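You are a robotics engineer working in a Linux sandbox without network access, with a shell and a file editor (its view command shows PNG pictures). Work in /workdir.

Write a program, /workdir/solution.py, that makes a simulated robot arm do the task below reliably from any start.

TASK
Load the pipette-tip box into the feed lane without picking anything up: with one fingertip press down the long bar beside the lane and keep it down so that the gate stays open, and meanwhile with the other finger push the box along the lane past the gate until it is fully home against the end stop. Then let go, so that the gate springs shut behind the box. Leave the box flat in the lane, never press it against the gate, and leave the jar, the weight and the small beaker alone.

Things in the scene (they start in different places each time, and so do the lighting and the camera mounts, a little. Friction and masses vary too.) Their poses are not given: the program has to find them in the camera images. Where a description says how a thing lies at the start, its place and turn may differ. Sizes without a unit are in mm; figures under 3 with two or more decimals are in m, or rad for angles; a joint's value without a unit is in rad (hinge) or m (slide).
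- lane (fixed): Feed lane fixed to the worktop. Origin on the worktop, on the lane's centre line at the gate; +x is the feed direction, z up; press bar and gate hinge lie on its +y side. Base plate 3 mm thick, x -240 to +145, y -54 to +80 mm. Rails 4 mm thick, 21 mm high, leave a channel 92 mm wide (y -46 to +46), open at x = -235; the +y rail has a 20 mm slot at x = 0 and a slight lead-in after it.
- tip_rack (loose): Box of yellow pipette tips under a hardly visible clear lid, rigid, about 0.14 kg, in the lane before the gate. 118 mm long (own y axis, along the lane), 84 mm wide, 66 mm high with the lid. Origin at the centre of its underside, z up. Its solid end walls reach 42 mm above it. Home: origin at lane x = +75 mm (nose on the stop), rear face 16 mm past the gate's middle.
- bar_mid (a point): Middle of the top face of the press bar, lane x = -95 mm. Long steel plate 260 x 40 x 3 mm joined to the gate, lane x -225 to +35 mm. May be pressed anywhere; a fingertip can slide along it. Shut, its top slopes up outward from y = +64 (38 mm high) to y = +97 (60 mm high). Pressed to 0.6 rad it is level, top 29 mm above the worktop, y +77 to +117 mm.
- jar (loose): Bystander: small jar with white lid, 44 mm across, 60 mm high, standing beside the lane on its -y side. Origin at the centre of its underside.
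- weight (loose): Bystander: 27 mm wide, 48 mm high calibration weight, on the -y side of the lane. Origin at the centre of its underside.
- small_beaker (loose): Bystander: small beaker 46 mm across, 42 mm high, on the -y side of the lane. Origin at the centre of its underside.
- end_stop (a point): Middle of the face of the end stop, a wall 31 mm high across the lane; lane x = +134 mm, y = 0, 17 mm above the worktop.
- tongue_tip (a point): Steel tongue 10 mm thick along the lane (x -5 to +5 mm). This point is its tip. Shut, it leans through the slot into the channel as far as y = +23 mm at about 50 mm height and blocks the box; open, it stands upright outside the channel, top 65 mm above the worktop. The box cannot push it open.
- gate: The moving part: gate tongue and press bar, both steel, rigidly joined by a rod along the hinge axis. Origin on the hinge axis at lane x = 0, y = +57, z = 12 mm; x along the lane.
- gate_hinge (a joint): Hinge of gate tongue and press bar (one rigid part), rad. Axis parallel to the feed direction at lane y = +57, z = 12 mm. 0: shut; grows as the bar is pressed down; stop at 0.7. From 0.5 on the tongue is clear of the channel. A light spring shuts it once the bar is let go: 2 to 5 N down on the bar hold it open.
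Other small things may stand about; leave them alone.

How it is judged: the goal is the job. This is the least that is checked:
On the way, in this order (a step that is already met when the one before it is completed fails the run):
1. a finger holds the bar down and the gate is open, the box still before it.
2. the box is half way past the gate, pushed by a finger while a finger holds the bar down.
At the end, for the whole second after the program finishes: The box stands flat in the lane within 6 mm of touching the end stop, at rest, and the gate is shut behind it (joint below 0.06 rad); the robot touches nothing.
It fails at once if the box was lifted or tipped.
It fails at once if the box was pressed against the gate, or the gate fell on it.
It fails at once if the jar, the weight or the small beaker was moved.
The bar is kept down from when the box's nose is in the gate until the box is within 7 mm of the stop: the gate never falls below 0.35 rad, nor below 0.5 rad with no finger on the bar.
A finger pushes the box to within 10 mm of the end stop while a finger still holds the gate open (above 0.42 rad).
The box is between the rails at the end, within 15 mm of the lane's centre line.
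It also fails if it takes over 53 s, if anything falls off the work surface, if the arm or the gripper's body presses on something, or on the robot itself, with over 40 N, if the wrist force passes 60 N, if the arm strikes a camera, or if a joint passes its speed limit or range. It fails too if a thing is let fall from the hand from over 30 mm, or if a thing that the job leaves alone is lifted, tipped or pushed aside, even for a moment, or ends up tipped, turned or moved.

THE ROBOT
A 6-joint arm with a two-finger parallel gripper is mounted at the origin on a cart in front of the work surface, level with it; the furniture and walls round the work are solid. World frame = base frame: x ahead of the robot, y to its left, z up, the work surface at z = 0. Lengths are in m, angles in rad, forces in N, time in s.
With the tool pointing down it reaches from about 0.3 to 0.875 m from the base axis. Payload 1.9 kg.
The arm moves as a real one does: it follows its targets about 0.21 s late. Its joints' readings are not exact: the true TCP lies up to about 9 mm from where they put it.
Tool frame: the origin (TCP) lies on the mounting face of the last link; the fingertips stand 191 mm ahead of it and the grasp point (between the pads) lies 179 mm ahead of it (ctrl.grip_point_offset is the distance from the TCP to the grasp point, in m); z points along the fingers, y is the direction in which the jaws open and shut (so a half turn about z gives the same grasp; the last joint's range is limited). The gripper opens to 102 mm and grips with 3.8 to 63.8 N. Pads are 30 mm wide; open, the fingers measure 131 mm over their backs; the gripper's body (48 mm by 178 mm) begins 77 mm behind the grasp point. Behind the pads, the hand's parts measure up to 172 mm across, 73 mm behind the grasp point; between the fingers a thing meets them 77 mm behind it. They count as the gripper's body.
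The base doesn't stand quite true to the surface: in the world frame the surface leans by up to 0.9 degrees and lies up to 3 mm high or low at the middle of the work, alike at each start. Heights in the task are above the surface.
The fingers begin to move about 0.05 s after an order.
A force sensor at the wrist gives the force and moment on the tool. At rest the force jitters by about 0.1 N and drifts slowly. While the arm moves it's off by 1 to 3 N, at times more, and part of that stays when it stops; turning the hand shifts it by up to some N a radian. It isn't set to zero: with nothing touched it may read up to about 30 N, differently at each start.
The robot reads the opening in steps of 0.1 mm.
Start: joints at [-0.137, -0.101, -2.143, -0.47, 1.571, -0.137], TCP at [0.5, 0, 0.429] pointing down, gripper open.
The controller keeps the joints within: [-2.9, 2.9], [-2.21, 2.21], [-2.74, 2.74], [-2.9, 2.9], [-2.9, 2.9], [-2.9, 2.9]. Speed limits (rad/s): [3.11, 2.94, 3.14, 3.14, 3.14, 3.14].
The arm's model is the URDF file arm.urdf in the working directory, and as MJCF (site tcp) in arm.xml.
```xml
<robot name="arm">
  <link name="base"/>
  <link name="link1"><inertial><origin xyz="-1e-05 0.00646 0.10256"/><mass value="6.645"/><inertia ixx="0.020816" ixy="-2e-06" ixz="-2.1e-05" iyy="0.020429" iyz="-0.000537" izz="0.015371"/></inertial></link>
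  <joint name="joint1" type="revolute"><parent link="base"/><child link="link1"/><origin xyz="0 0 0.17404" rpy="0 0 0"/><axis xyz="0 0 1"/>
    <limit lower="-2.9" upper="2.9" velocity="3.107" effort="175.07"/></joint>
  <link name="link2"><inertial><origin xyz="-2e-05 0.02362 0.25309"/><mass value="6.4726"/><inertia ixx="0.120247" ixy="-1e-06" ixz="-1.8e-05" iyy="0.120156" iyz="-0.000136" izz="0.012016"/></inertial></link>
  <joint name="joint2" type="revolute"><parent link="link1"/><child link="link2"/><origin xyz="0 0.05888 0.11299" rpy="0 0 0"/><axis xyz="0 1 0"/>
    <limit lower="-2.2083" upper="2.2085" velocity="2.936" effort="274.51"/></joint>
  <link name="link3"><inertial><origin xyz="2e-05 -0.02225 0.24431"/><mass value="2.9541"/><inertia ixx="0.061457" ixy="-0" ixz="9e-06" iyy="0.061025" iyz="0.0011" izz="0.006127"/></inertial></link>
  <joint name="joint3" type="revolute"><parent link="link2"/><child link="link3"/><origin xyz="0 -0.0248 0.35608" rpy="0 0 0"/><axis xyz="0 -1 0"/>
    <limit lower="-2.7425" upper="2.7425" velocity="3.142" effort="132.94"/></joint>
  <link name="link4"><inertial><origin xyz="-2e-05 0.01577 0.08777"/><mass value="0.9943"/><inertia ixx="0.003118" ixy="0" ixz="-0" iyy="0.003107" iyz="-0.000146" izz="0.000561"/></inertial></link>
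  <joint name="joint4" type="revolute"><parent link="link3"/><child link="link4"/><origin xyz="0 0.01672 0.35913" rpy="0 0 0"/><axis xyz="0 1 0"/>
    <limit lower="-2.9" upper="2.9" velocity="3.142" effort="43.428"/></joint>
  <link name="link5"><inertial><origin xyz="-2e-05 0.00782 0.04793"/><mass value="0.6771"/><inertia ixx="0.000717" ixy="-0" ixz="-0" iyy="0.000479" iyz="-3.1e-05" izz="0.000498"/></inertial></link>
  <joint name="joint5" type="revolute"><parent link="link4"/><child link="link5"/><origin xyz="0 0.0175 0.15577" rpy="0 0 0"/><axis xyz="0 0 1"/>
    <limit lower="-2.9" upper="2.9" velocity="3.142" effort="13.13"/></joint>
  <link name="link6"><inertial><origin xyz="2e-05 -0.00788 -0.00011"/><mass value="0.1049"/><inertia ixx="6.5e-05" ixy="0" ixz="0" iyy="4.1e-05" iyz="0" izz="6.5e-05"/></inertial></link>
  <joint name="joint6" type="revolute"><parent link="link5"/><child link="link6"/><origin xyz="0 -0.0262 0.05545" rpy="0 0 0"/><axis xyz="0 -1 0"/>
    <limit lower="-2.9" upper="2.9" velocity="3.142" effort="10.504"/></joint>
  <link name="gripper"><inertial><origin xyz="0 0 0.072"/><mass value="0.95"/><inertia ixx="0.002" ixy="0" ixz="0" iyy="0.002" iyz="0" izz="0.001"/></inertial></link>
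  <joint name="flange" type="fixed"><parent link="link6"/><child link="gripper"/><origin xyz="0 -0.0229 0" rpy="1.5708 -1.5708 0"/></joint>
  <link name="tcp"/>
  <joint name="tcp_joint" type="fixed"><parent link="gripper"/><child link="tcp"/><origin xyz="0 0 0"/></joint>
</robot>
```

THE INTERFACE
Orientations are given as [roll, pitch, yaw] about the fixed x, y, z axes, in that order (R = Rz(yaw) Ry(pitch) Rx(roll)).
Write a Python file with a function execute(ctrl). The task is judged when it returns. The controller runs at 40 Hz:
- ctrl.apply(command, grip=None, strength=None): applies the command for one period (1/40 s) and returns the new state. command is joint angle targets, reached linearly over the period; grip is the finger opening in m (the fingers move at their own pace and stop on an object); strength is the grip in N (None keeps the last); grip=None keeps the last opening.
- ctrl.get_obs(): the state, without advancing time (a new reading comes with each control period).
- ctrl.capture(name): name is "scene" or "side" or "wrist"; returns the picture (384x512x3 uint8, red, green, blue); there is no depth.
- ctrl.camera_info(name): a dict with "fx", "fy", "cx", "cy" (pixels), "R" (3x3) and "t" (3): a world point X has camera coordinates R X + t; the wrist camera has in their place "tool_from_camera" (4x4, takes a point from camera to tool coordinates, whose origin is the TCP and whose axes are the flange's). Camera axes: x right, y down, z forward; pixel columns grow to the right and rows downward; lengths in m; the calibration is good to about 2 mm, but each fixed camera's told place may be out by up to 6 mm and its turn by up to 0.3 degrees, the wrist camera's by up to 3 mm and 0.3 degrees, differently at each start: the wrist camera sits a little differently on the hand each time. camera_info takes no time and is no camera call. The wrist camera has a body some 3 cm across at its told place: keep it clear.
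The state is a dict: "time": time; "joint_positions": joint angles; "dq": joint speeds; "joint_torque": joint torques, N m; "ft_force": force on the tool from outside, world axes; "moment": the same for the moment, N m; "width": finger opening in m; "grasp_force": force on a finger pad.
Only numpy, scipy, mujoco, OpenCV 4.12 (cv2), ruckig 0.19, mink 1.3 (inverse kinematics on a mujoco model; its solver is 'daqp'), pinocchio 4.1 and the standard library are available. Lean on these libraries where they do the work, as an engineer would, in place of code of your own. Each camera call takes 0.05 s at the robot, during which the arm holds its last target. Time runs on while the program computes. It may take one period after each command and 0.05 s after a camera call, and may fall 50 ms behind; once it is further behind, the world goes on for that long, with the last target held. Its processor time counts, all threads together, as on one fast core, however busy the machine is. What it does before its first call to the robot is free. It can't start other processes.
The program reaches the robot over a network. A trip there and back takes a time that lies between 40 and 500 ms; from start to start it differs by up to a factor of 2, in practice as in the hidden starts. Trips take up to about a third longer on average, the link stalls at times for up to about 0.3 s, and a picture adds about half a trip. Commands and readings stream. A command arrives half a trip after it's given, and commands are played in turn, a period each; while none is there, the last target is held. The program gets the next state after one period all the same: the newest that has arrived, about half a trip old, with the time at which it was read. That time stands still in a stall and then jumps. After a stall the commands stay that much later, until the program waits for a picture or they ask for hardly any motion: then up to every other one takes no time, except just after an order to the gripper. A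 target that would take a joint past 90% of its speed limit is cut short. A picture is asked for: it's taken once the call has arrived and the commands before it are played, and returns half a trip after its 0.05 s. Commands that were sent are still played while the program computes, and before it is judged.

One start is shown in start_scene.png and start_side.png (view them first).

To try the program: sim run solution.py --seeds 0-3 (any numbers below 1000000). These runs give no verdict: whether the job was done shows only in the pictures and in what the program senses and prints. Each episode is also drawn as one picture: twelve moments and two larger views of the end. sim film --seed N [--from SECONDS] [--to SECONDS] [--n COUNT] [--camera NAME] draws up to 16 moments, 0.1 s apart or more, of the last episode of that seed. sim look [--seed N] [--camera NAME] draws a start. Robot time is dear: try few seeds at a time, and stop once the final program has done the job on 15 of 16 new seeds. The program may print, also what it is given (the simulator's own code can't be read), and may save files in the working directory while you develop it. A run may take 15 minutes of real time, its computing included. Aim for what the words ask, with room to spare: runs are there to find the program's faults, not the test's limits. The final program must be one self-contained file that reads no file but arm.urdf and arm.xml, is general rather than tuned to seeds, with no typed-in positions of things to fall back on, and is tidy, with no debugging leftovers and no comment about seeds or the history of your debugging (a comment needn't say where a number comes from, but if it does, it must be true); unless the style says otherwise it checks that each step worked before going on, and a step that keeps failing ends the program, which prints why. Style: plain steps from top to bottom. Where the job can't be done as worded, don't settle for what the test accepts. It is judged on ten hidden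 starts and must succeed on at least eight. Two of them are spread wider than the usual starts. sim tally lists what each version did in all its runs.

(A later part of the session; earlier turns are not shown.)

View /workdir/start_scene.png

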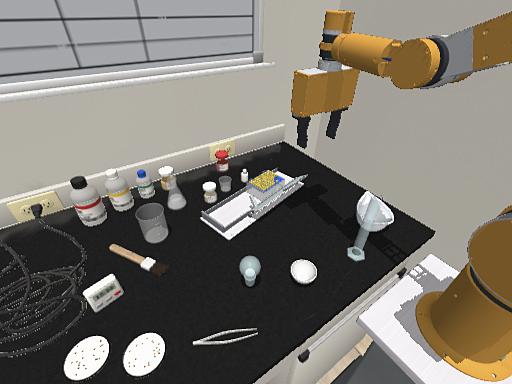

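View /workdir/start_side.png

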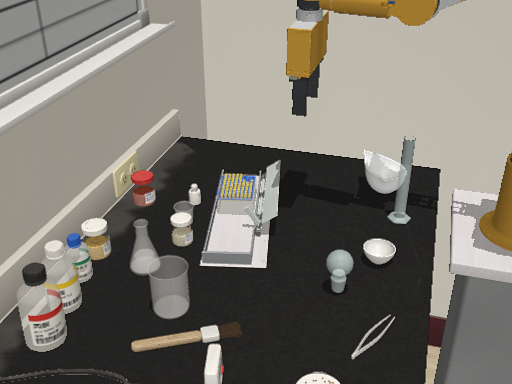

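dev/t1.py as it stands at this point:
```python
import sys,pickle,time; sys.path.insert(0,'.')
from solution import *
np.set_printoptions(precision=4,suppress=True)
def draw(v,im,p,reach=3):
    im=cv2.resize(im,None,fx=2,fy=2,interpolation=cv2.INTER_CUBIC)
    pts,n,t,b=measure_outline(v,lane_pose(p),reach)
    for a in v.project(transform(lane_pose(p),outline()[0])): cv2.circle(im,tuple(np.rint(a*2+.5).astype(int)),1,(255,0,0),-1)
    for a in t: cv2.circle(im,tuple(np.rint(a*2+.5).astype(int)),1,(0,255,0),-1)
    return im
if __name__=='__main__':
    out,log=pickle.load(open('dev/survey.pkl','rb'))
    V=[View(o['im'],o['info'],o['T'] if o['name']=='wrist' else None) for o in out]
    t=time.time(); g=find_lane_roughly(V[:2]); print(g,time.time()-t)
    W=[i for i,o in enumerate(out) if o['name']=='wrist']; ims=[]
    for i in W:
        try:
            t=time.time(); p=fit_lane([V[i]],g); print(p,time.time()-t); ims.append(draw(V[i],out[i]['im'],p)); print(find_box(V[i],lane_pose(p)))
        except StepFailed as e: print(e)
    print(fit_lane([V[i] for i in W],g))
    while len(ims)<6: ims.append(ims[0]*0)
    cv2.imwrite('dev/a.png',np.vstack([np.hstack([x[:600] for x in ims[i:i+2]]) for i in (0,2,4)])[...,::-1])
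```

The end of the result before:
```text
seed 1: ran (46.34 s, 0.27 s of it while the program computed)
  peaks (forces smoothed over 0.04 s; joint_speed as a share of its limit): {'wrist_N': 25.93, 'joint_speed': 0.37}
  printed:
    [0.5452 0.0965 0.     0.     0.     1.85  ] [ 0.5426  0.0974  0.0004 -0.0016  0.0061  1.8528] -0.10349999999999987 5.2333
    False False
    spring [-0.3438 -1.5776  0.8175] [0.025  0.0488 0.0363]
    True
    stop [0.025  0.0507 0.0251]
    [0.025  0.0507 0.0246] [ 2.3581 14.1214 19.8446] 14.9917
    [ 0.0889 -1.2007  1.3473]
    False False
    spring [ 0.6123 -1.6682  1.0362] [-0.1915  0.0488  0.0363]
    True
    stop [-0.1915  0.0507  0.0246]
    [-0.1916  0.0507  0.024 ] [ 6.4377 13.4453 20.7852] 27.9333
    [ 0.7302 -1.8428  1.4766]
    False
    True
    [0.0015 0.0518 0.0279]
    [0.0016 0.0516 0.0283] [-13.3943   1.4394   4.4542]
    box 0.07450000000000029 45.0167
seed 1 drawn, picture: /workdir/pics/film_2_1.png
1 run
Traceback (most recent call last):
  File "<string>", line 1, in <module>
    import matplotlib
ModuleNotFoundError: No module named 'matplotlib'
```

View /workdir/pics/film_2_1.png

```bash
cd /workdir && cat > dev/show.py <<'E'
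import sys; sys.path.insert(0,'dev')
from t1 import *
log,pics,R=pickle.load(open(sys.argv[1],'rb')); lane=lane_pose(R['p']); li=np.linalg.inv(lane)
c=mink.Configuration(mujoco.MjModel.from_xml_path('arm.xml'))
def fk(q): c.update(np.array(q)); return c.get_transform_frame_to_world('tcp','site').as_matrix()
np.set_printoptions(precision=2,suppress=True)
last=None
for i,(tag,q,o) in enumerate(log):
    if tag=='press' and last!='press': f0=o['ft_force']
    last=tag
    if tag in sys.argv[2:] and i%(4 if tag!='push' else 8)==0:
        print(tag,'%.2f'%o['time'],1e3*transform(li@fk(q),(0,0,.191)),1e3*transform(li@fk(o['joint_positions']),(0,0,.191)),(o['ft_force']-f0)@lane[:3,:3],'%.1f %.1f %.3f'%(o['width']*1e3,o['grasp_force'],abs(o['dq']).max()))
ims=[]
for k,(n,im,info,o) in enumerate([p for p in pics if p[0]=='wrist']):
    ims.append(draw(View(im,info,fk(o['joint_positions'])),im,R['p'])[:620,100:800])
while len(ims)%3: ims.append(ims[0]*0)
cv2.imwrite('dev/a.png',np.vstack([np.hstack(ims[i:i+3]) for i in range(0,len(ims),3)])[...,::-1])
E
python dev/show.py dev/run0.pkl press touch push home release
```

View /workdir/dev/a.png

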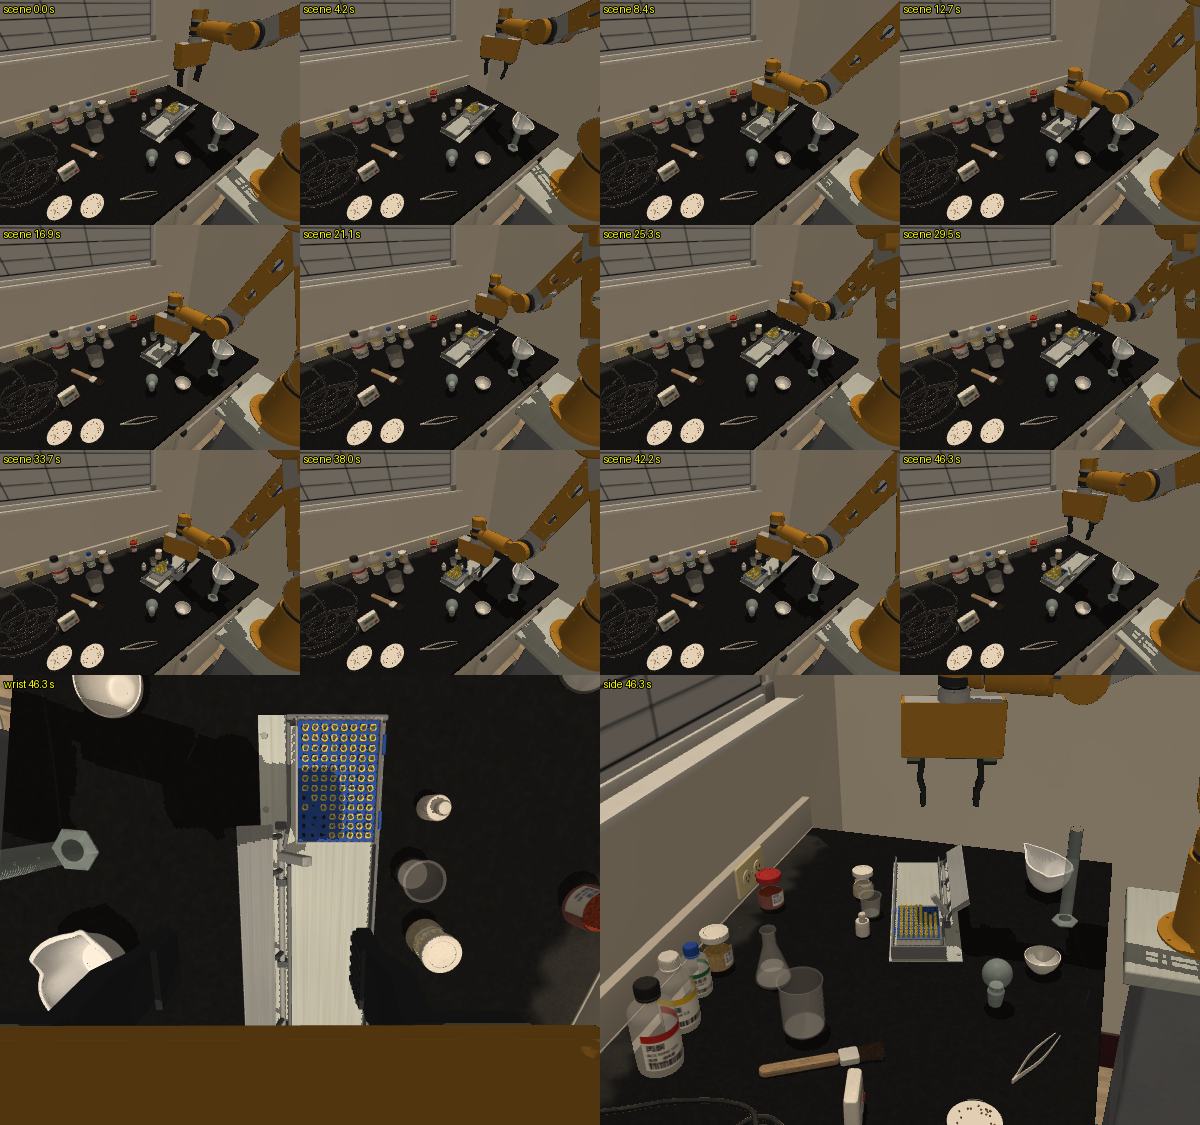

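```text
press 8.32 [25.   33.76 63.98] [24.99 33.7  64.1 ] [-0.04  0.1  -0.09] 87.0 0.0 0.005
press 8.42 [25.   33.76 63.96] [25.   33.72 64.05] [-0.08 -0.1   0.12] 87.0 0.0 0.004
press 8.52 [25.   33.76 63.47] [25.   33.73 64.03] [0.   0.09 0.15] 87.0 0.0 0.002
press 8.62 [25.   33.76 61.88] [25.   33.72 63.99] [0.02 0.01 0.02] 87.0 0.0 0.006
press 8.72 [25.   33.76 59.34] [24.98 33.63 63.73] [ 0.04  0.09 -0.08] 87.0 0.0 0.025
press 8.82 [25.   33.76 56.68] [24.97 33.56 62.69] [-0.25  0.12  0.18] 87.0 0.0 0.054
press 8.92 [25.   33.76 54.79] [25.   33.64 60.61] [ 0.37  0.56 -0.26] 87.0 0.0 0.075
press 9.01 [25.   33.76 54.05] [25.05 33.82 58.21] [ 0.05  0.24 -0.65] 87.0 0.0 0.083
press 9.12 [25.   33.76 53.98] [25.1  34.01 55.73] [-0.16  0.11 -0.14] 87.0 0.0 0.055
press 9.22 [25.   33.82 53.9 ] [25.09 33.94 54.57] [0.01 0.14 1.61] 87.0 0.6 0.032
press 9.32 [25.   34.25 53.39] [25.06 33.75 54.33] [0.38 0.29 1.23] 87.0 0.5 0.015
press 9.42 [25.   35.2  52.29] [25.04 33.6  54.33] [0.38 0.24 1.39] 87.0 0.5 0.014
press 9.52 [25.   36.46 50.81] [25.05 33.84 53.99] [0.01 0.29 1.73] 87.0 0.6 0.027
press 9.62 [25.   37.76 49.29] [25.15 34.59 53.07] [-0.21  0.34  1.9 ] 87.0 0.6 0.048
press 9.72 [25.   39.05 47.76] [25.36 35.71 51.7 ] [-0.75  0.05  1.8 ] 87.0 0.7 0.063
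press 9.82 [25.   40.35 46.24] [25.47 37.01 50.14] [-0.19  0.44  2.32] 87.0 0.8 0.063
press 9.92 [25.   41.65 44.72] [25.4  38.37 48.57] [0.82 0.9  1.76] 87.0 0.8 0.070
press 10.01 [25.   42.94 43.2 ] [25.33 39.54 47.19] [0.96 0.53 1.85] 87.0 0.8 0.072
press 10.12 [25.   44.24 41.68] [25.26 40.89 45.58] [1.14 0.29 1.87] 87.0 0.8 0.074
press 10.22 [25.   45.54 40.15] [25.24 42.13 44.09] [ 1.31 -0.43  1.5 ] 87.0 0.8 0.069
press 10.32 [25.   46.83 38.63] [25.16 43.3  42.67] [ 0.76 -1.28  0.86] 87.0 0.6 0.072
press 10.42 [25.   47.98 37.29] [25.05 44.5  41.22] [ 0.65 -1.4   0.55] 87.0 0.6 0.071
press 10.52 [25.   48.68 36.47] [24.95 45.82 39.7 ] [-0.07 -1.6   0.75] 87.0 0.6 0.064
press 10.62 [25.   48.9  36.22] [24.9  47.1  38.24] [ 0.07 -1.96  0.46] 87.0 0.6 0.057
press 10.72 [25.   48.9  36.21] [24.91 48.06 37.14] [-0.12 -1.18  0.75] 87.0 0.6 0.038
press 10.82 [25.   48.9  36.21] [24.92 48.55 36.58] [ 0.04 -1.45  0.76] 87.0 0.6 0.017
press 10.92 [25.   48.9  36.21] [24.94 48.7  36.43] [-0.17 -1.65  0.74] 87.0 0.6 0.008
press 11.02 [25.   48.9  36.21] [24.94 48.73 36.4 ] [-0.2  -1.63  0.85] 87.0 0.6 0.005
press 11.12 [25.   48.9  36.21] [24.95 48.79 36.35] [-0.36 -1.59  0.86] 87.0 0.6 0.004
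press 11.21 [25.   48.9  36.21] [24.96 48.84 36.29] [-0.42 -1.56  0.95] 87.0 0.6 0.002
touch 11.32 [25.   48.91 36.19] [24.96 48.85 36.26] [-0.44 -1.74  0.9 ] 87.0 0.6 0.003
touch 11.42 [25.   48.93 36.05] [24.97 48.87 36.24] [-0.47 -1.61  0.74] 87.0 0.6 0.002
touch 11.52 [25.   48.97 35.77] [24.97 48.9  36.2 ] [-0.67 -1.73  0.91] 87.0 0.6 0.004
touch 11.62 [25.   49.03 35.38] [24.97 48.93 36.11] [-0.45 -1.01  0.92] 87.0 0.7 0.008
touch 11.72 [25.   49.09 34.99] [24.98 49.01 35.86] [-1.07 -0.67  1.26] 87.0 0.8 0.008
touch 11.82 [25.   49.15 34.59] [24.99 49.17 35.46] [-0.86  0.01  1.47] 87.0 0.9 0.014
touch 11.92 [25.   49.21 34.2 ] [24.99 49.33 35.01] [-0.76  1.09  2.  ] 87.0 1.0 0.010
touch 12.02 [25.   49.27 33.8 ] [24.97 49.5  34.54] [-0.59  1.65  2.43] 87.0 1.2 0.014
touch 12.12 [25.   49.33 33.41] [24.97 49.56 34.16] [-0.18  1.97  2.51] 87.0 1.2 0.012
touch 12.22 [25.   49.39 33.01] [24.97 49.51 33.85] [-0.02  1.82  2.64] 87.0 1.2 0.016
touch 12.32 [25.   49.45 32.61] [24.96 49.47 33.53] [-0.01  2.14  2.61] 87.0 1.3 0.015
touch 12.42 [25.   49.51 32.22] [24.96 49.44 33.2 ] [-0.24  2.32  2.88] 87.0 1.3 0.012
touch 12.52 [25.   49.58 31.82] [24.96 49.42 32.85] [0.07 2.39 3.09] 87.0 1.3 0.017
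touch 12.62 [25.   49.64 31.43] [24.98 49.52 32.44] [-0.38  2.1   3.05] 87.0 1.3 0.016
touch 12.72 [25.   49.7  31.03] [25.   49.59 32.04] [-0.31  2.57  3.09] 87.0 1.3 0.016
touch 12.82 [25.   49.76 30.64] [24.99 49.65 31.63] [0.02 2.39 2.88] 87.0 1.4 0.019
touch 12.92 [25.   49.82 30.24] [24.99 49.72 31.23] [0.15 2.55 3.11] 87.0 1.4 0.014
touch 13.02 [25.   49.88 29.85] [25.   49.77 30.84] [-0.27  2.62  2.85] 87.0 1.4 0.017
touch 13.11 [25.   49.94 29.45] [25.01 49.81 30.49] [0.11 2.57 3.  ] 87.0 1.4 0.014
touch 13.22 [25.   50.   29.06] [25.02 49.87 30.07] [-0.46  2.48  3.18] 87.0 1.4 0.014
touch 13.30 [25.   50.06 28.66] [25.03 49.92 29.74] [0.01 2.7  3.11] 87.0 1.5 0.017
touch 13.42 [25.   50.12 28.27] [25.04 50.   29.27] [-0.42  2.93  3.02] 87.0 1.5 0.015
touch 13.52 [25.   50.18 27.87] [25.04 50.07 28.87] [0.54 3.11 3.47] 87.0 1.7 0.016
touch 13.62 [25.   50.24 27.47] [25.04 50.21 28.42] [0.34 3.68 3.34] 87.0 1.8 0.015
touch 13.72 [25.   50.3  27.08] [25.04 50.34 27.97] [0.22 4.6  3.5 ] 87.0 2.0 0.015
touch 13.82 [25.   50.36 26.68] [25.03 50.31 27.65] [0.36 3.37 3.16] 87.0 1.8 0.018
touch 13.91 [25.   50.42 26.29] [25.03 50.32 27.32] [0.17 3.59 3.31] 87.0 1.9 0.018
touch 14.02 [25.   50.48 25.89] [25.03 50.33 26.92] [0.08 3.79 3.14] 87.0 1.9 0.020
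touch 14.12 [25.   50.54 25.5 ] [25.03 50.33 26.55] [0.1  3.78 3.37] 87.0 1.9 0.015
touch 14.22 [25.   50.61 25.1 ] [25.03 50.46 26.12] [0.   3.86 3.32] 87.0 2.0 0.014
touch 14.32 [25.   50.67 24.71] [25.02 50.59 25.68] [0.59 4.31 3.43] 87.0 2.0 0.015
touch 14.42 [25.   50.73 24.31] [25.02 50.7  25.25] [0.44 4.84 3.33] 87.0 2.1 0.016
touch 14.52 [25.   50.76 24.11] [25.01 50.7  24.98] [ 1.31  8.67 10.39] 87.1 5.7 0.018
touch 14.62 [25.   50.76 24.11] [25.01 50.7  24.8 ] [ 1.82 11.45 15.29] 87.1 8.3 0.016
touch 14.72 [25.   50.76 24.11] [25.01 50.7  24.68] [ 1.98 13.35 18.68] 87.1 10.1 0.008
touch 14.82 [25.   50.76 24.11] [25.   50.69 24.65] [ 2.01 13.99 19.52] 87.1 10.6 0.002
touch 14.92 [25.   50.76 24.11] [25.   50.69 24.64] [ 2.34 14.06 19.87] 87.1 10.7 0.003
press 20.86 [-191.5    33.76   63.98] [-191.57   33.59   64.4 ] [ 0.07 -0.02 -0.26] 87.0 0.0 0.007
press 20.96 [-191.5    33.76   63.98] [-191.54   33.66   64.21] [ 0.38 -0.12 -0.34] 87.0 0.0 0.002
press 21.06 [-191.5    33.76   63.83] [-191.52   33.7    64.11] [ 0.35 -0.1   0.03] 87.0 0.0 0.003
press 21.14 [-191.5    33.76   62.82] [-191.51   33.71   64.07] [ 0.18 -0.1  -0.15] 87.0 0.0 0.005
press 21.26 [-191.5    33.76   60.68] [-191.53   33.68   63.95] [ 0.35 -0.22 -0.18] 87.0 0.0 0.011
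press 21.36 [-191.5    33.76   57.97] [-191.57   33.61   63.35] [ 0.42 -0.14 -0.25] 87.0 0.0 0.033
press 21.46 [-191.5    33.76   55.59] [-191.56   33.61   61.77] [0.76 0.05 0.21] 87.0 0.0 0.056
press 21.56 [-191.5    33.76   54.28] [-191.48   33.73   59.32] [ 0.35 -0.09 -0.11] 87.0 0.0 0.071
press 21.66 [-191.5    33.76   53.98] [-191.37   33.88   56.77] [ 0.69 -0.19 -0.11] 87.0 0.0 0.062
press 21.76 [-191.5    33.76   53.97] [-191.31   33.95   54.98] [ 0.67 -0.17 -0.1 ] 87.0 0.0 0.035
press 21.85 [-191.5    33.97   53.72] [-191.37   33.85   54.35] [ 0.81 -0.17  1.14] 87.0 0.4 0.022
press 21.96 [-191.5    34.67   52.91] [-191.48   33.69   54.3 ] [ 0.92 -0.1   0.51] 87.0 0.3 0.010
press 22.06 [-191.5    35.81   51.57] [-191.58   33.73   54.18] [ 1.29 -0.13  0.89] 87.0 0.5 0.021
press 22.16 [-191.5    37.11   50.05] [-191.64   34.2    53.61] [ 0.98 -0.16  1.39] 87.0 0.6 0.035
press 22.25 [-191.5    38.4    48.53] [-191.67   35.04   52.59] [ 0.57 -0.29  1.74] 87.0 0.7 0.049
press 22.36 [-191.5   39.7   47. ] [-191.65   36.37   51.  ] [0.34 0.35 1.92] 87.0 0.7 0.052
press 22.46 [-191.5    41.     45.48] [-191.62   37.67   49.44] [0.04 0.21 1.92] 87.0 0.8 0.059
press 22.56 [-191.5    42.3    43.96] [-191.59   38.96   47.91] [0.19 0.24 2.35] 87.0 0.8 0.062
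press 22.66 [-191.5    43.59   42.44] [-191.57   40.24   46.4 ] [0.12 0.67 2.45] 87.0 0.9 0.058
press 22.76 [-191.5    44.89   40.92] [-191.56   41.53   44.88] [0.04 0.61 2.46] 87.0 0.9 0.062
press 22.86 [-191.5    46.19   39.39] [-191.55   42.79   43.38] [ 0.43 -0.46  2.  ] 87.0 0.8 0.067
press 22.96 [-191.5    47.45   37.91] [-191.53   43.99   41.9 ] [ 0.52 -1.33  1.25] 87.0 0.6 0.060
press 23.06 [-191.5   48.4   36.8] [-191.5    45.22   40.4 ] [ 0.71 -1.44  0.6 ] 87.0 0.6 0.061
press 23.16 [-191.5    48.84   36.28] [-191.46   46.53   38.88] [ 0.15 -1.68  0.68] 87.0 0.6 0.058
press 23.25 [-191.5    48.9    36.21] [-191.45   47.58   37.67] [ 0.34 -1.55  0.77] 87.0 0.6 0.041
press 23.36 [-191.5    48.9    36.21] [-191.45   48.38   36.76] [ 0.73 -1.42  0.86] 87.0 0.6 0.021
press 23.46 [-191.5    48.9    36.21] [-191.47   48.67   36.44] [ 0.8  -1.55  0.77] 87.0 0.6 0.010
press 23.55 [-191.5    48.9    36.21] [-191.47   48.75   36.37] [ 0.84 -1.72  1.03] 87.0 0.6 0.005
press 23.66 [-191.5    48.9    36.21] [-191.47   48.77   36.34] [ 0.48 -1.6   0.78] 87.0 0.6 0.002
press 23.76 [-191.5    48.9    36.21] [-191.47   48.81   36.3 ] [ 0.81 -1.74  0.89] 87.0 0.6 0.004
press 23.86 [-191.5    48.9    36.21] [-191.48   48.84   36.26] [ 0.87 -1.59  0.82] 87.0 0.6 0.002
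touch 23.96 [-191.5    48.91   36.19] [-191.47   48.86   36.24] [ 0.71 -1.85  0.61] 87.0 0.6 0.003
touch 24.06 [-191.5    48.93   36.05] [-191.48   48.87   36.22] [ 0.86 -1.74  0.66] 87.0 0.6 0.002
touch 24.16 [-191.5    48.97   35.77] [-191.48   48.89   36.19] [ 0.69 -1.61  0.85] 87.0 0.6 0.003
touch 24.25 [-191.5    49.03   35.38] [-191.49   48.88   36.13] [ 1.04 -1.41  1.16] 87.0 0.7 0.004
touch 24.36 [-191.5    49.09   34.99] [-191.48   48.98   35.87] [ 0.62 -0.98  1.08] 87.0 0.7 0.012
touch 24.46 [-191.5    49.15   34.59] [-191.48   49.11   35.49] [ 0.74 -0.08  1.63] 87.0 0.9 0.015
touch 24.56 [-191.5    49.21   34.2 ] [-191.48   49.27   35.05] [0.99 0.68 1.83] 87.0 1.0 0.010
touch 24.65 [-191.5    49.27   33.8 ] [-191.49   49.41   34.65] [1.34 1.32 2.12] 87.0 1.1 0.010
touch 24.76 [-191.5    49.33   33.41] [-191.5    49.53   34.2 ] [1.06 1.71 2.27] 87.0 1.2 0.014
touch 24.86 [-191.5    49.39   33.01] [-191.54   49.48   33.9 ] [0.84 1.75 2.71] 87.0 1.2 0.013
touch 24.96 [-191.5    49.45   32.61] [-191.55   49.45   33.57] [0.99 1.48 2.57] 87.0 1.2 0.016
touch 25.06 [-191.5    49.51   32.22] [-191.58   49.42   33.24] [0.97 1.91 2.36] 87.0 1.3 0.015
touch 25.16 [-191.5    49.58   31.82] [-191.58   49.44   32.87] [0.55 1.68 2.54] 87.0 1.3 0.015
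touch 25.25 [-191.5    49.64   31.43] [-191.59   49.59   32.46] [0.89 2.01 2.8 ] 87.0 1.3 0.012
touch 25.36 [-191.5    49.7    31.03] [-191.6    49.71   32.  ] [1.03 1.91 2.49] 87.0 1.3 0.012
touch 25.46 [-191.5    49.76   30.64] [-191.61   49.68   31.66] [0.66 2.21 2.62] 87.0 1.3 0.010
touch 25.56 [-191.5    49.82   30.24] [-191.61   49.66   31.31] [0.61 2.09 2.52] 87.0 1.3 0.014
touch 25.66 [-191.5    49.88   29.85] [-191.6    49.74   30.91] [0.29 2.32 2.63] 87.0 1.4 0.013
touch 25.76 [-191.5    49.94   29.45] [-191.59   49.83   30.49] [0.23 2.27 2.68] 87.0 1.4 0.012
touch 25.85 [-191.5    50.     29.06] [-191.59   49.89   30.13] [0.45 1.9  2.68] 87.0 1.4 0.009
touch 25.96 [-191.5    50.06   28.66] [-191.56   49.93   29.7 ] [0.31 2.37 2.72] 87.0 1.4 0.013
touch 26.06 [-191.5    50.12   28.27] [-191.56   50.01   29.3 ] [-0.14  1.99  2.68] 87.0 1.5 0.010
touch 26.16 [-191.5    50.18   27.87] [-191.55   50.07   28.89] [0.02 2.75 2.72] 87.0 1.5 0.013
touch 26.26 [-191.5    50.24   27.47] [-191.54   50.14   28.49] [0.23 2.77 2.9 ] 87.0 1.7 0.012
touch 26.36 [-191.5    50.3    27.08] [-191.54   50.23   28.08] [0.35 3.09 2.99] 87.0 1.8 0.013
touch 26.46 [-191.5    50.36   26.68] [-191.53   50.28   27.68] [0.07 3.29 3.28] 87.0 1.8 0.010
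touch 26.56 [-191.5    50.42   26.29] [-191.52   50.32   27.3 ] [0.13 3.64 3.  ] 87.0 1.8 0.014
touch 26.66 [-191.5    50.48   25.89] [-191.51   50.37   26.9 ] [0.05 3.42 3.38] 87.0 1.9 0.011
touch 26.76 [-191.5    50.54   25.5 ] [-191.51   50.44   26.5 ] [0.19 3.72 3.43] 87.0 1.9 0.013
touch 26.80 [-191.5    50.61   25.1 ] [-191.51   50.47   26.33] [0.1  3.96 3.6 ] 87.0 1.9 0.014
touch 26.96 [-191.5    50.67   24.71] [-191.49   50.57   25.71] [0.22 3.86 3.42] 87.0 1.9 0.008
touch 27.06 [-191.5    50.73   24.31] [-191.49   50.63   25.45] [0.46 3.98 3.48] 87.0 2.0 0.004
touch 27.16 [-191.5    50.79   23.92] [-191.5    50.67   25.27] [0.3  4.27 3.42] 87.0 2.1 0.009
touch 27.25 [-191.5    50.85   23.52] [-191.49   50.74   24.97] [0.35 4.98 3.8 ] 87.0 2.2 0.009
touch 27.36 [-191.5    50.91   23.13] [-191.52   50.74   24.63] [1.26 6.22 6.55] 87.1 3.7 0.010
touch 27.45 [-191.5    50.91   23.13] [-191.54   50.72   24.44] [2.82 7.91 9.95] 87.1 5.7 0.010
touch 27.56 [-191.5    50.91   23.13] [-191.57   50.7    24.26] [ 4.1  10.02 14.25] 87.1 7.8 0.012
touch 27.66 [-191.5    50.91   23.13] [-191.59   50.68   24.07] [ 5.38 12.27 17.89] 87.1 9.8 0.011
touch 27.76 [-191.5    50.91   23.13] [-191.6    50.66   23.98] [ 6.13 13.26 20.1 ] 87.1 10.8 0.006
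touch 27.86 [-191.5    50.91   23.13] [-191.6    50.66   23.96] [ 6.46 13.42 20.62] 87.1 11.0 0.002
push 29.29 [-191.5    52.     27.63] [-191.39   51.98   27.57] [ 1.04 -1.63  1.17] 87.0 0.8 0.005
push 29.50 [-189.64   52.     27.63] [-191.4    51.98   27.6 ] [ 1.45 -1.84  1.09] 87.0 0.8 0.004
push 29.69 [-183.33   52.     27.63] [-191.17   52.64   27.48] [-0.95 -1.51  1.24] 87.0 0.9 0.024
push 29.90 [-176.33   52.     27.63] [-185.97   52.78   27.43] [-1.9  -0.05  1.57] 87.0 1.0 0.059
push 30.10 [-169.33   52.     27.63] [-178.59   52.21   27.58] [-1.43  0.17  1.81] 87.0 1.0 0.061
push 30.29 [-162.33   52.     27.63] [-171.86   52.08   27.62] [-2.36 -0.07  2.11] 87.0 1.3 0.053
push 30.50 [-155.33   52.     27.63] [-164.51   52.03   27.61] [-2.29 -0.43  1.57] 87.0 1.3 0.055
push 30.70 [-148.33   52.     27.63] [-157.49   52.01   27.62] [-2.05  0.02  1.45] 87.0 1.3 0.053
push 30.89 [-141.33   52.     27.63] [-150.77   51.99   27.63] [-2.19  0.07  2.16] 87.0 1.3 0.057
push 31.10 [-134.33   52.     27.63] [-143.47   51.98   27.64] [-2.32 -0.53  1.26] 87.0 1.3 0.060
push 31.30 [-127.33   52.     27.63] [-136.47   51.97   27.64] [-2.31 -0.17  1.84] 87.0 1.3 0.057
push 31.50 [-120.33   52.     27.63] [-129.46   51.96   27.64] [-2.18  0.27  2.15] 87.0 1.3 0.061
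push 31.70 [-113.33   52.     27.63] [-122.45   51.96   27.64] [-2.38  0.56  1.93] 87.0 1.3 0.061
push 31.90 [-106.33   52.     27.63] [-115.44   51.94   27.65] [-2.53 -0.01  1.64] 87.0 1.3 0.059
push 32.10 [-99.33  52.    27.63] [-108.44   51.94   27.66] [-2.22  0.09  1.49] 87.0 1.3 0.063
push 32.30 [-92.33  52.    27.63] [-101.45   51.93   27.66] [-2.39 -0.05  2.2 ] 87.0 1.3 0.062
push 32.50 [-85.33  52.    27.63] [-94.48  51.94  27.67] [-2.35  0.12  2.15] 87.0 1.4 0.060
push 32.70 [-78.33  52.    27.63] [-87.5   51.95  27.67] [-2.45  0.15  2.61] 87.0 1.4 0.065
push 32.90 [-71.33  52.    27.63] [-80.5   51.94  27.68] [-2.2  -0.36  2.84] 87.0 1.4 0.063
push 33.10 [-64.33  52.    27.63] [-73.5   51.94  27.67] [-2.5   0.33  2.55] 87.0 1.4 0.065
push 33.30 [-57.33  52.    27.63] [-66.47  51.97  27.64] [-2.71 -0.42  3.12] 87.0 1.4 0.066
push 33.49 [-50.33  52.    27.63] [-59.77  51.99  27.63] [-2.19  0.26  2.72] 87.0 1.4 0.065
push 33.69 [-43.33  52.    27.63] [-52.77  51.98  27.64] [-2.08 -0.46  3.1 ] 87.0 1.4 0.067
push 33.90 [-36.33  52.    27.63] [-45.48  51.99  27.63] [-2.65  0.06  2.77] 87.0 1.4 0.068
push 34.10 [-29.33  52.    27.63] [-38.47  52.    27.62] [-2.35  0.21  2.44] 87.0 1.4 0.067
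push 34.29 [-22.33  52.    27.63] [-31.75  51.99  27.63] [-2.82  0.27  2.81] 87.0 1.4 0.067
push 34.50 [-15.39  52.    27.63] [-24.48  52.    27.62] [-2.68 -0.52  2.77] 87.0 1.4 0.069
push 34.70 [-11.27  52.    27.63] [-17.54  52.    27.62] [-2.74  0.16  2.81] 87.0 1.4 0.064
push 34.90 [-11.    52.    27.63] [-12.54  51.99  27.63] [-2.8  -0.24  2.49] 87.0 1.4 0.028
push 35.10 [-11.    52.    27.63] [-11.33  52.    27.62] [-2.51 -0.09  2.92] 87.0 1.4 0.005
push 35.30 [-11.    52.    27.63] [-11.18  52.01  27.63] [-2.31 -0.15  2.74] 87.0 1.4 0.004
home 35.54 [-11.    52.    27.63] [-11.05  52.01  27.63] [-2.52  0.02  2.66] 87.0 1.4 0.003
home 35.64 [-10.93  52.    27.63] [-11.03  52.02  27.63] [-2.57  0.01  2.78] 87.0 1.4 0.004
home 35.74 [-10.72  52.    27.63] [-11.03  52.02  27.62] [-2.66  0.08  2.51] 87.0 1.4 0.003
home 35.84 [-10.37  52.    27.63] [-10.98  52.01  27.63] [-2.27  0.05  2.55] 87.0 1.4 0.004
home 35.92 [-9.97 52.   27.63] [-10.85  52.01  27.63] [-2.32  0.01  3.03] 87.0 1.4 0.004
home 36.04 [-9.57 52.   27.63] [-10.52  52.02  27.62] [-2.2   0.15  2.56] 87.0 1.3 0.008
home 36.14 [-9.17 52.   27.63] [-10.18  52.03  27.62] [-2.41  0.18  2.73] 87.0 1.4 0.007
home 36.24 [-8.77 52.   27.63] [-9.8  52.02 27.62] [-2.38  0.19  2.69] 87.0 1.4 0.006
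home 36.34 [-8.37 52.   27.63] [-9.41 52.02 27.62] [-2.46  0.07  2.58] 87.0 1.4 0.008
home 36.44 [-7.97 52.   27.63] [-9.02 52.02 27.62] [-2.52  0.37  2.63] 87.0 1.4 0.009
home 36.54 [-7.57 52.   27.63] [-8.62 52.01 27.63] [-2.26  0.19  2.68] 87.0 1.4 0.007
home 36.64 [-7.17 52.   27.63] [-8.23 52.01 27.63] [-2.63 -0.02  2.36] 87.0 1.4 0.009
home 36.74 [-6.77 52.   27.63] [-7.83 52.01 27.63] [-2.7  -0.05  2.55] 87.0 1.4 0.009
home 36.84 [-6.37 52.   27.63] [-7.43 52.01 27.63] [-2.58  0.1   2.36] 87.0 1.4 0.009
home 36.94 [-5.97 52.   27.63] [-7.03 52.01 27.63] [-2.37  0.24  2.65] 87.0 1.4 0.008
home 37.04 [-5.57 52.   27.63] [-6.63 52.01 27.63] [-2.78  0.1   2.55] 87.0 1.4 0.007
home 37.14 [-5.17 52.   27.63] [-6.23 52.01 27.63] [-2.58 -0.08  2.6 ] 87.0 1.4 0.007
home 37.24 [-4.77 52.   27.63] [-5.83 52.01 27.63] [-2.65 -0.03  2.56] 87.0 1.4 0.009
home 37.34 [-4.37 52.   27.63] [-5.43 52.01 27.63] [-2.3  -0.24  2.39] 87.0 1.4 0.009
home 37.44 [-3.97 52.   27.63] [-5.03 52.01 27.63] [-2.39 -0.09  2.42] 87.0 1.4 0.009
home 37.53 [-3.57 52.   27.63] [-4.66 52.01 27.63] [-2.58 -0.16  2.47] 87.0 1.4 0.009
home 37.64 [-3.17 52.   27.63] [-4.23 52.   27.63] [-2.57 -0.37  2.36] 87.0 1.4 0.010
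home 37.74 [-2.77 52.   27.63] [-3.83 52.01 27.63] [-2.6  -0.14  2.29] 87.0 1.4 0.009
home 37.81 [-2.37 52.   27.63] [-3.56 52.   27.63] [-2.43 -0.24  2.62] 87.0 1.4 0.007
home 37.94 [-1.97 52.   27.63] [-3.03 52.   27.64] [-2.26  0.06  2.6 ] 87.0 1.4 0.009
home 38.03 [-1.57 52.   27.63] [-2.69 52.01 27.63] [-2.61  0.02  2.44] 87.0 1.4 0.009
home 38.14 [-1.17 52.   27.63] [-2.28 52.   27.64] [-2.46  0.04  2.63] 87.0 1.4 0.007
home 38.24 [-0.77 52.   27.63] [-1.89 52.   27.63] [-2.55 -0.3   2.25] 87.0 1.4 0.009
home 38.34 [-0.37 52.   27.63] [-1.49 52.01 27.63] [-2.71 -0.17  2.4 ] 87.0 1.4 0.009
home 38.44 [ 0.03 52.   27.63] [-1.09 52.   27.64] [-2.37 -0.19  2.44] 87.0 1.4 0.011
home 38.54 [ 0.43 52.   27.63] [-0.68 52.01 27.63] [-2.6  -0.57  2.41] 87.0 1.4 0.010
home 38.64 [ 0.83 52.   27.63] [-0.29 52.   27.63] [-2.48 -0.13  2.37] 87.0 1.4 0.007
home 38.74 [ 1.23 52.   27.63] [ 0.11 52.   27.64] [-2.62 -0.01  2.61] 87.0 1.4 0.011
home 38.84 [ 1.63 52.   27.63] [ 0.51 52.   27.63] [-2.66 -0.05  2.54] 87.0 1.4 0.011
home 38.92 [ 2.03 52.   27.63] [ 0.81 52.   27.64] [-2.44 -0.03  2.42] 87.0 1.4 0.011
home 38.92 [ 2.43 52.   27.63] [ 0.81 52.   27.64] [-2.44 -0.03  2.42] 87.0 1.4 0.011
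home 38.92 [ 2.83 52.   27.63] [ 0.81 52.   27.64] [-2.44 -0.03  2.42] 87.0 1.4 0.011
home 39.24 [ 3.23 52.   27.63] [ 1.35 51.91 27.76] [-5.24 -0.06  2.76] 87.0 2.9 0.004
home 39.33 [ 3.63 52.   27.63] [ 1.36 51.9  27.77] [-5.69 -0.21  2.81] 87.0 3.0 0.005
home 39.44 [ 4.03 52.   27.63] [ 1.43 51.83 27.86] [-6.53  0.02  3.05] 87.0 3.6 0.006
home 39.54 [ 4.33 52.   27.63] [ 1.49 51.76 27.96] [-7.74  0.13  3.45] 87.0 4.3 0.009
home 39.64 [ 4.33 52.   27.63] [ 1.53 51.7  28.06] [-9.15  0.57  3.65] 87.0 4.9 0.008
home 39.74 [ 4.33 52.   27.63] [ 1.56 51.68 28.14] [-10.36   0.63   3.8 ] 87.0 5.5 0.010
home 39.84 [ 4.33 52.   27.63] [ 1.6  51.66 28.21] [-11.59   0.87   4.  ] 87.0 6.1 0.011
home 39.85 [ 4.33 52.   27.63] [ 1.6  51.66 28.22] [-11.82   0.95   3.87] 87.0 6.2 0.010
home 40.04 [ 4.33 52.   27.63] [ 1.64 51.64 28.31] [-13.31   1.44   4.15] 87.0 6.8 0.005
home 40.14 [ 4.33 52.   27.63] [ 1.64 51.63 28.32] [-13.27   1.36   4.16] 87.0 6.8 0.002
release 40.37 [ 4.29 52.   27.63] [ 1.65 51.64 28.32] [-13.39   1.54   4.24] 87.0 6.8 0.004
release 40.47 [ 3.8  52.   27.63] [ 1.65 51.64 28.32] [-13.18   1.49   4.27] 87.0 6.8 0.003
release 40.57 [ 2.54 52.   27.63] [ 1.65 51.64 28.32] [-13.21   1.47   4.42] 87.0 6.8 0.003
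release 40.67 [ 0.67 52.   27.63] [ 1.65 51.63 28.32] [-13.34   1.54   4.29] 87.0 6.9 0.008
release 40.76 [-1.33 52.   27.63] [ 1.61 51.63 28.31] [-9.9   1.08  4.28] 87.0 6.8 0.024
release 40.87 [-3.1  52.   27.63] [ 1.58 51.58 28.24] [-3.09  1.54  3.03] 87.0 4.2 0.045
release 40.97 [-4.18 52.   27.63] [ 1.33 51.65 28.09] [ 2.37 -0.97  1.64] 87.0 1.2 0.040
release 41.07 [-4.51 52.   27.63] [-0.17 52.02 27.88] [ 2.98 -0.92  2.12] 87.0 1.0 0.038
release 41.17 [-4.52 52.   27.64] [-2.03 52.26 27.63] [ 2.63 -0.46  2.09] 87.0 1.1 0.029
release 41.27 [-4.52 51.78 27.96] [-3.27 52.23 27.55] [ 3.09 -0.02  2.34] 87.0 1.1 0.013
release 41.37 [-4.52 50.79 29.38] [-3.89 52.18 27.55] [2.7  0.14 2.5 ] 87.0 1.1 0.008
release 41.46 [-4.52 48.94 32.05] [-4.04 52.16 27.46] [3.06 0.71 2.97] 87.0 1.2 0.029
release 41.57 [-4.52 46.69 35.31] [-4.3  51.83 27.94] [2.53 1.64 2.78] 87.0 1.3 0.069
release 41.66 [-4.52 44.41 38.6 ] [-4.73 50.74 29.6 ] [2.21 2.02 1.64] 87.0 1.2 0.047
release 41.76 [-4.52 42.13 41.88] [-5.02 49.7  31.19] [1.57 2.08 2.34] 87.0 1.1 0.090
release 41.87 [-4.52 39.85 45.17] [-5.37 47.86 33.8 ] [0.37 1.9  2.2 ] 87.0 1.1 0.121
release 41.97 [-4.52 37.58 48.46] [-5.39 45.47 37.12] [0.09 1.31 2.21] 87.0 0.9 0.131
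release 42.07 [-4.52 35.52 51.44] [-5.24 43.02 40.54] [-0.62  1.02  1.61] 87.0 0.8 0.139
release 42.17 [-4.52 34.22 53.32] [-5.08 40.66 43.84] [-0.38 -0.51  0.71] 87.0 0.4 0.144
release 42.27 [-4.52 33.78 53.95] [-4.8  38.49 46.95] [ 0.13 -0.99  0.49] 87.0 0.3 0.143
release 42.37 [-4.52 33.76 53.99] [-4.6  36.53 49.84] [ 0.43 -0.9   0.23] 87.0 0.3 0.115
release 42.47 [-4.52 33.76 54.96] [-4.54 35.   52.09] [ 0.35 -0.95 -0.08] 87.0 0.2 0.074
release 42.57 [-4.52 33.76 59.29] [-4.52 34.25 53.24] [ 0.81 -0.88  0.17] 87.0 0.2 0.037
release 42.67 [-4.52 33.76 67.32] [-4.47 34.21 53.7 ] [ 0.71 -0.8  -0.13] 87.0 0.2 0.054
release 42.76 [-4.52 33.76 76.83] [-4.4  34.51 55.  ] [ 0.28 -0.57 -0.32] 87.0 0.2 0.114
release 42.86 [-4.52 33.76 84.81] [-4.35 34.72 59.29] [ 0.51  0.34 -0.95] 87.0 0.0 0.204
release 42.96 [-4.52 33.76 89.07] [-4.48 34.16 67.23] [ 0.09 -0.15 -0.7 ] 87.0 0.0 0.272
release 43.06 [-4.52 33.76 89.99] [-4.65 33.34 76.58] [-0.03  0.21 -0.22] 87.0 0.0 0.261
release 43.17 [-4.58 33.82 90.52] [-4.75 32.83 84.69] [0.96 0.27 0.43] 87.0 0.0 0.180
release 43.27 [-5.2  34.55 96.53] [-4.7  33.   88.37] [ 0.5  -0.17  0.12] 87.0 0.0 0.097
release 43.37 [ -6.81  36.45 112.14] [-4.48 33.82 89.27] [ 0.33 -0.31  0.1 ] 87.0 0.0 0.098
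release 43.47 [ -9.19  39.26 135.26] [-4.12 35.32 91.57] [ 0.94  0.01 -1.15] 87.0 0.0 0.247
release 43.57 [-11.74  42.26 159.95] [ -4.65  36.91 100.84] [ 0.86  0.7  -0.83] 87.0 0.0 0.482
release 43.67 [-14.29  45.27 184.64] [ -6.52  38.36 118.28] [-0.43 -0.33 -0.26] 87.0 0.0 0.673
release 43.77 [-16.8   48.22 208.95] [ -9.05  39.88 141.03] [0.83 0.24 0.88] 87.0 0.0 0.777
release 43.87 [-18.79  50.57 228.27] [-11.69  42.   165.44] [0.51 0.25 0.02] 87.0 0.0 0.820
release 43.97 [-19.8   51.77 238.08] [-14.29  44.51 189.86] [ 0.93 -0.7   0.54] 87.0 0.0 0.788
release 44.07 [-20.  52. 240.] [-16.65  46.74 212.26] [0.03 0.34 1.16] 87.0 0.0 0.624
release 44.17 [-20.  52. 240.] [-18.3   48.56 228.47] [ 0.4  -0.08  0.95] 87.0 0.0 0.384
release 44.27 [-20.  52. 240.] [-19.04  50.06 236.39] [0.7  0.86 0.48] 87.0 0.0 0.185
release 44.37 [-20.  52. 240.] [-19.27  51.38 238.01] [ 0.53 -0.09 -0.16] 87.0 0.0 0.083
release 44.47 [-20.  52. 240.] [-19.44  52.09 237.97] [ 0.81 -0.12 -0.18] 87.0 0.0 0.033
release 44.57 [-20.  52. 240.] [-19.64  52.21 238.42] [ 0.32 -0.48 -0.14] 87.0 0.0 0.011
release 44.67 [-20.  52. 240.] [-19.79  52.14 239.06] [ 0.5  -0.03 -0.36] 87.0 0.0 0.010
release 44.77 [-20.  52. 240.] [-19.88  52.09 239.49] [ 0.48 -0.3  -0.61] 87.0 0.0 0.003
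release 44.87 [-20.  52. 240.] [-19.93  52.06 239.71] [ 0.32 -0.22 -0.46] 87.0 0.0 0.003
```

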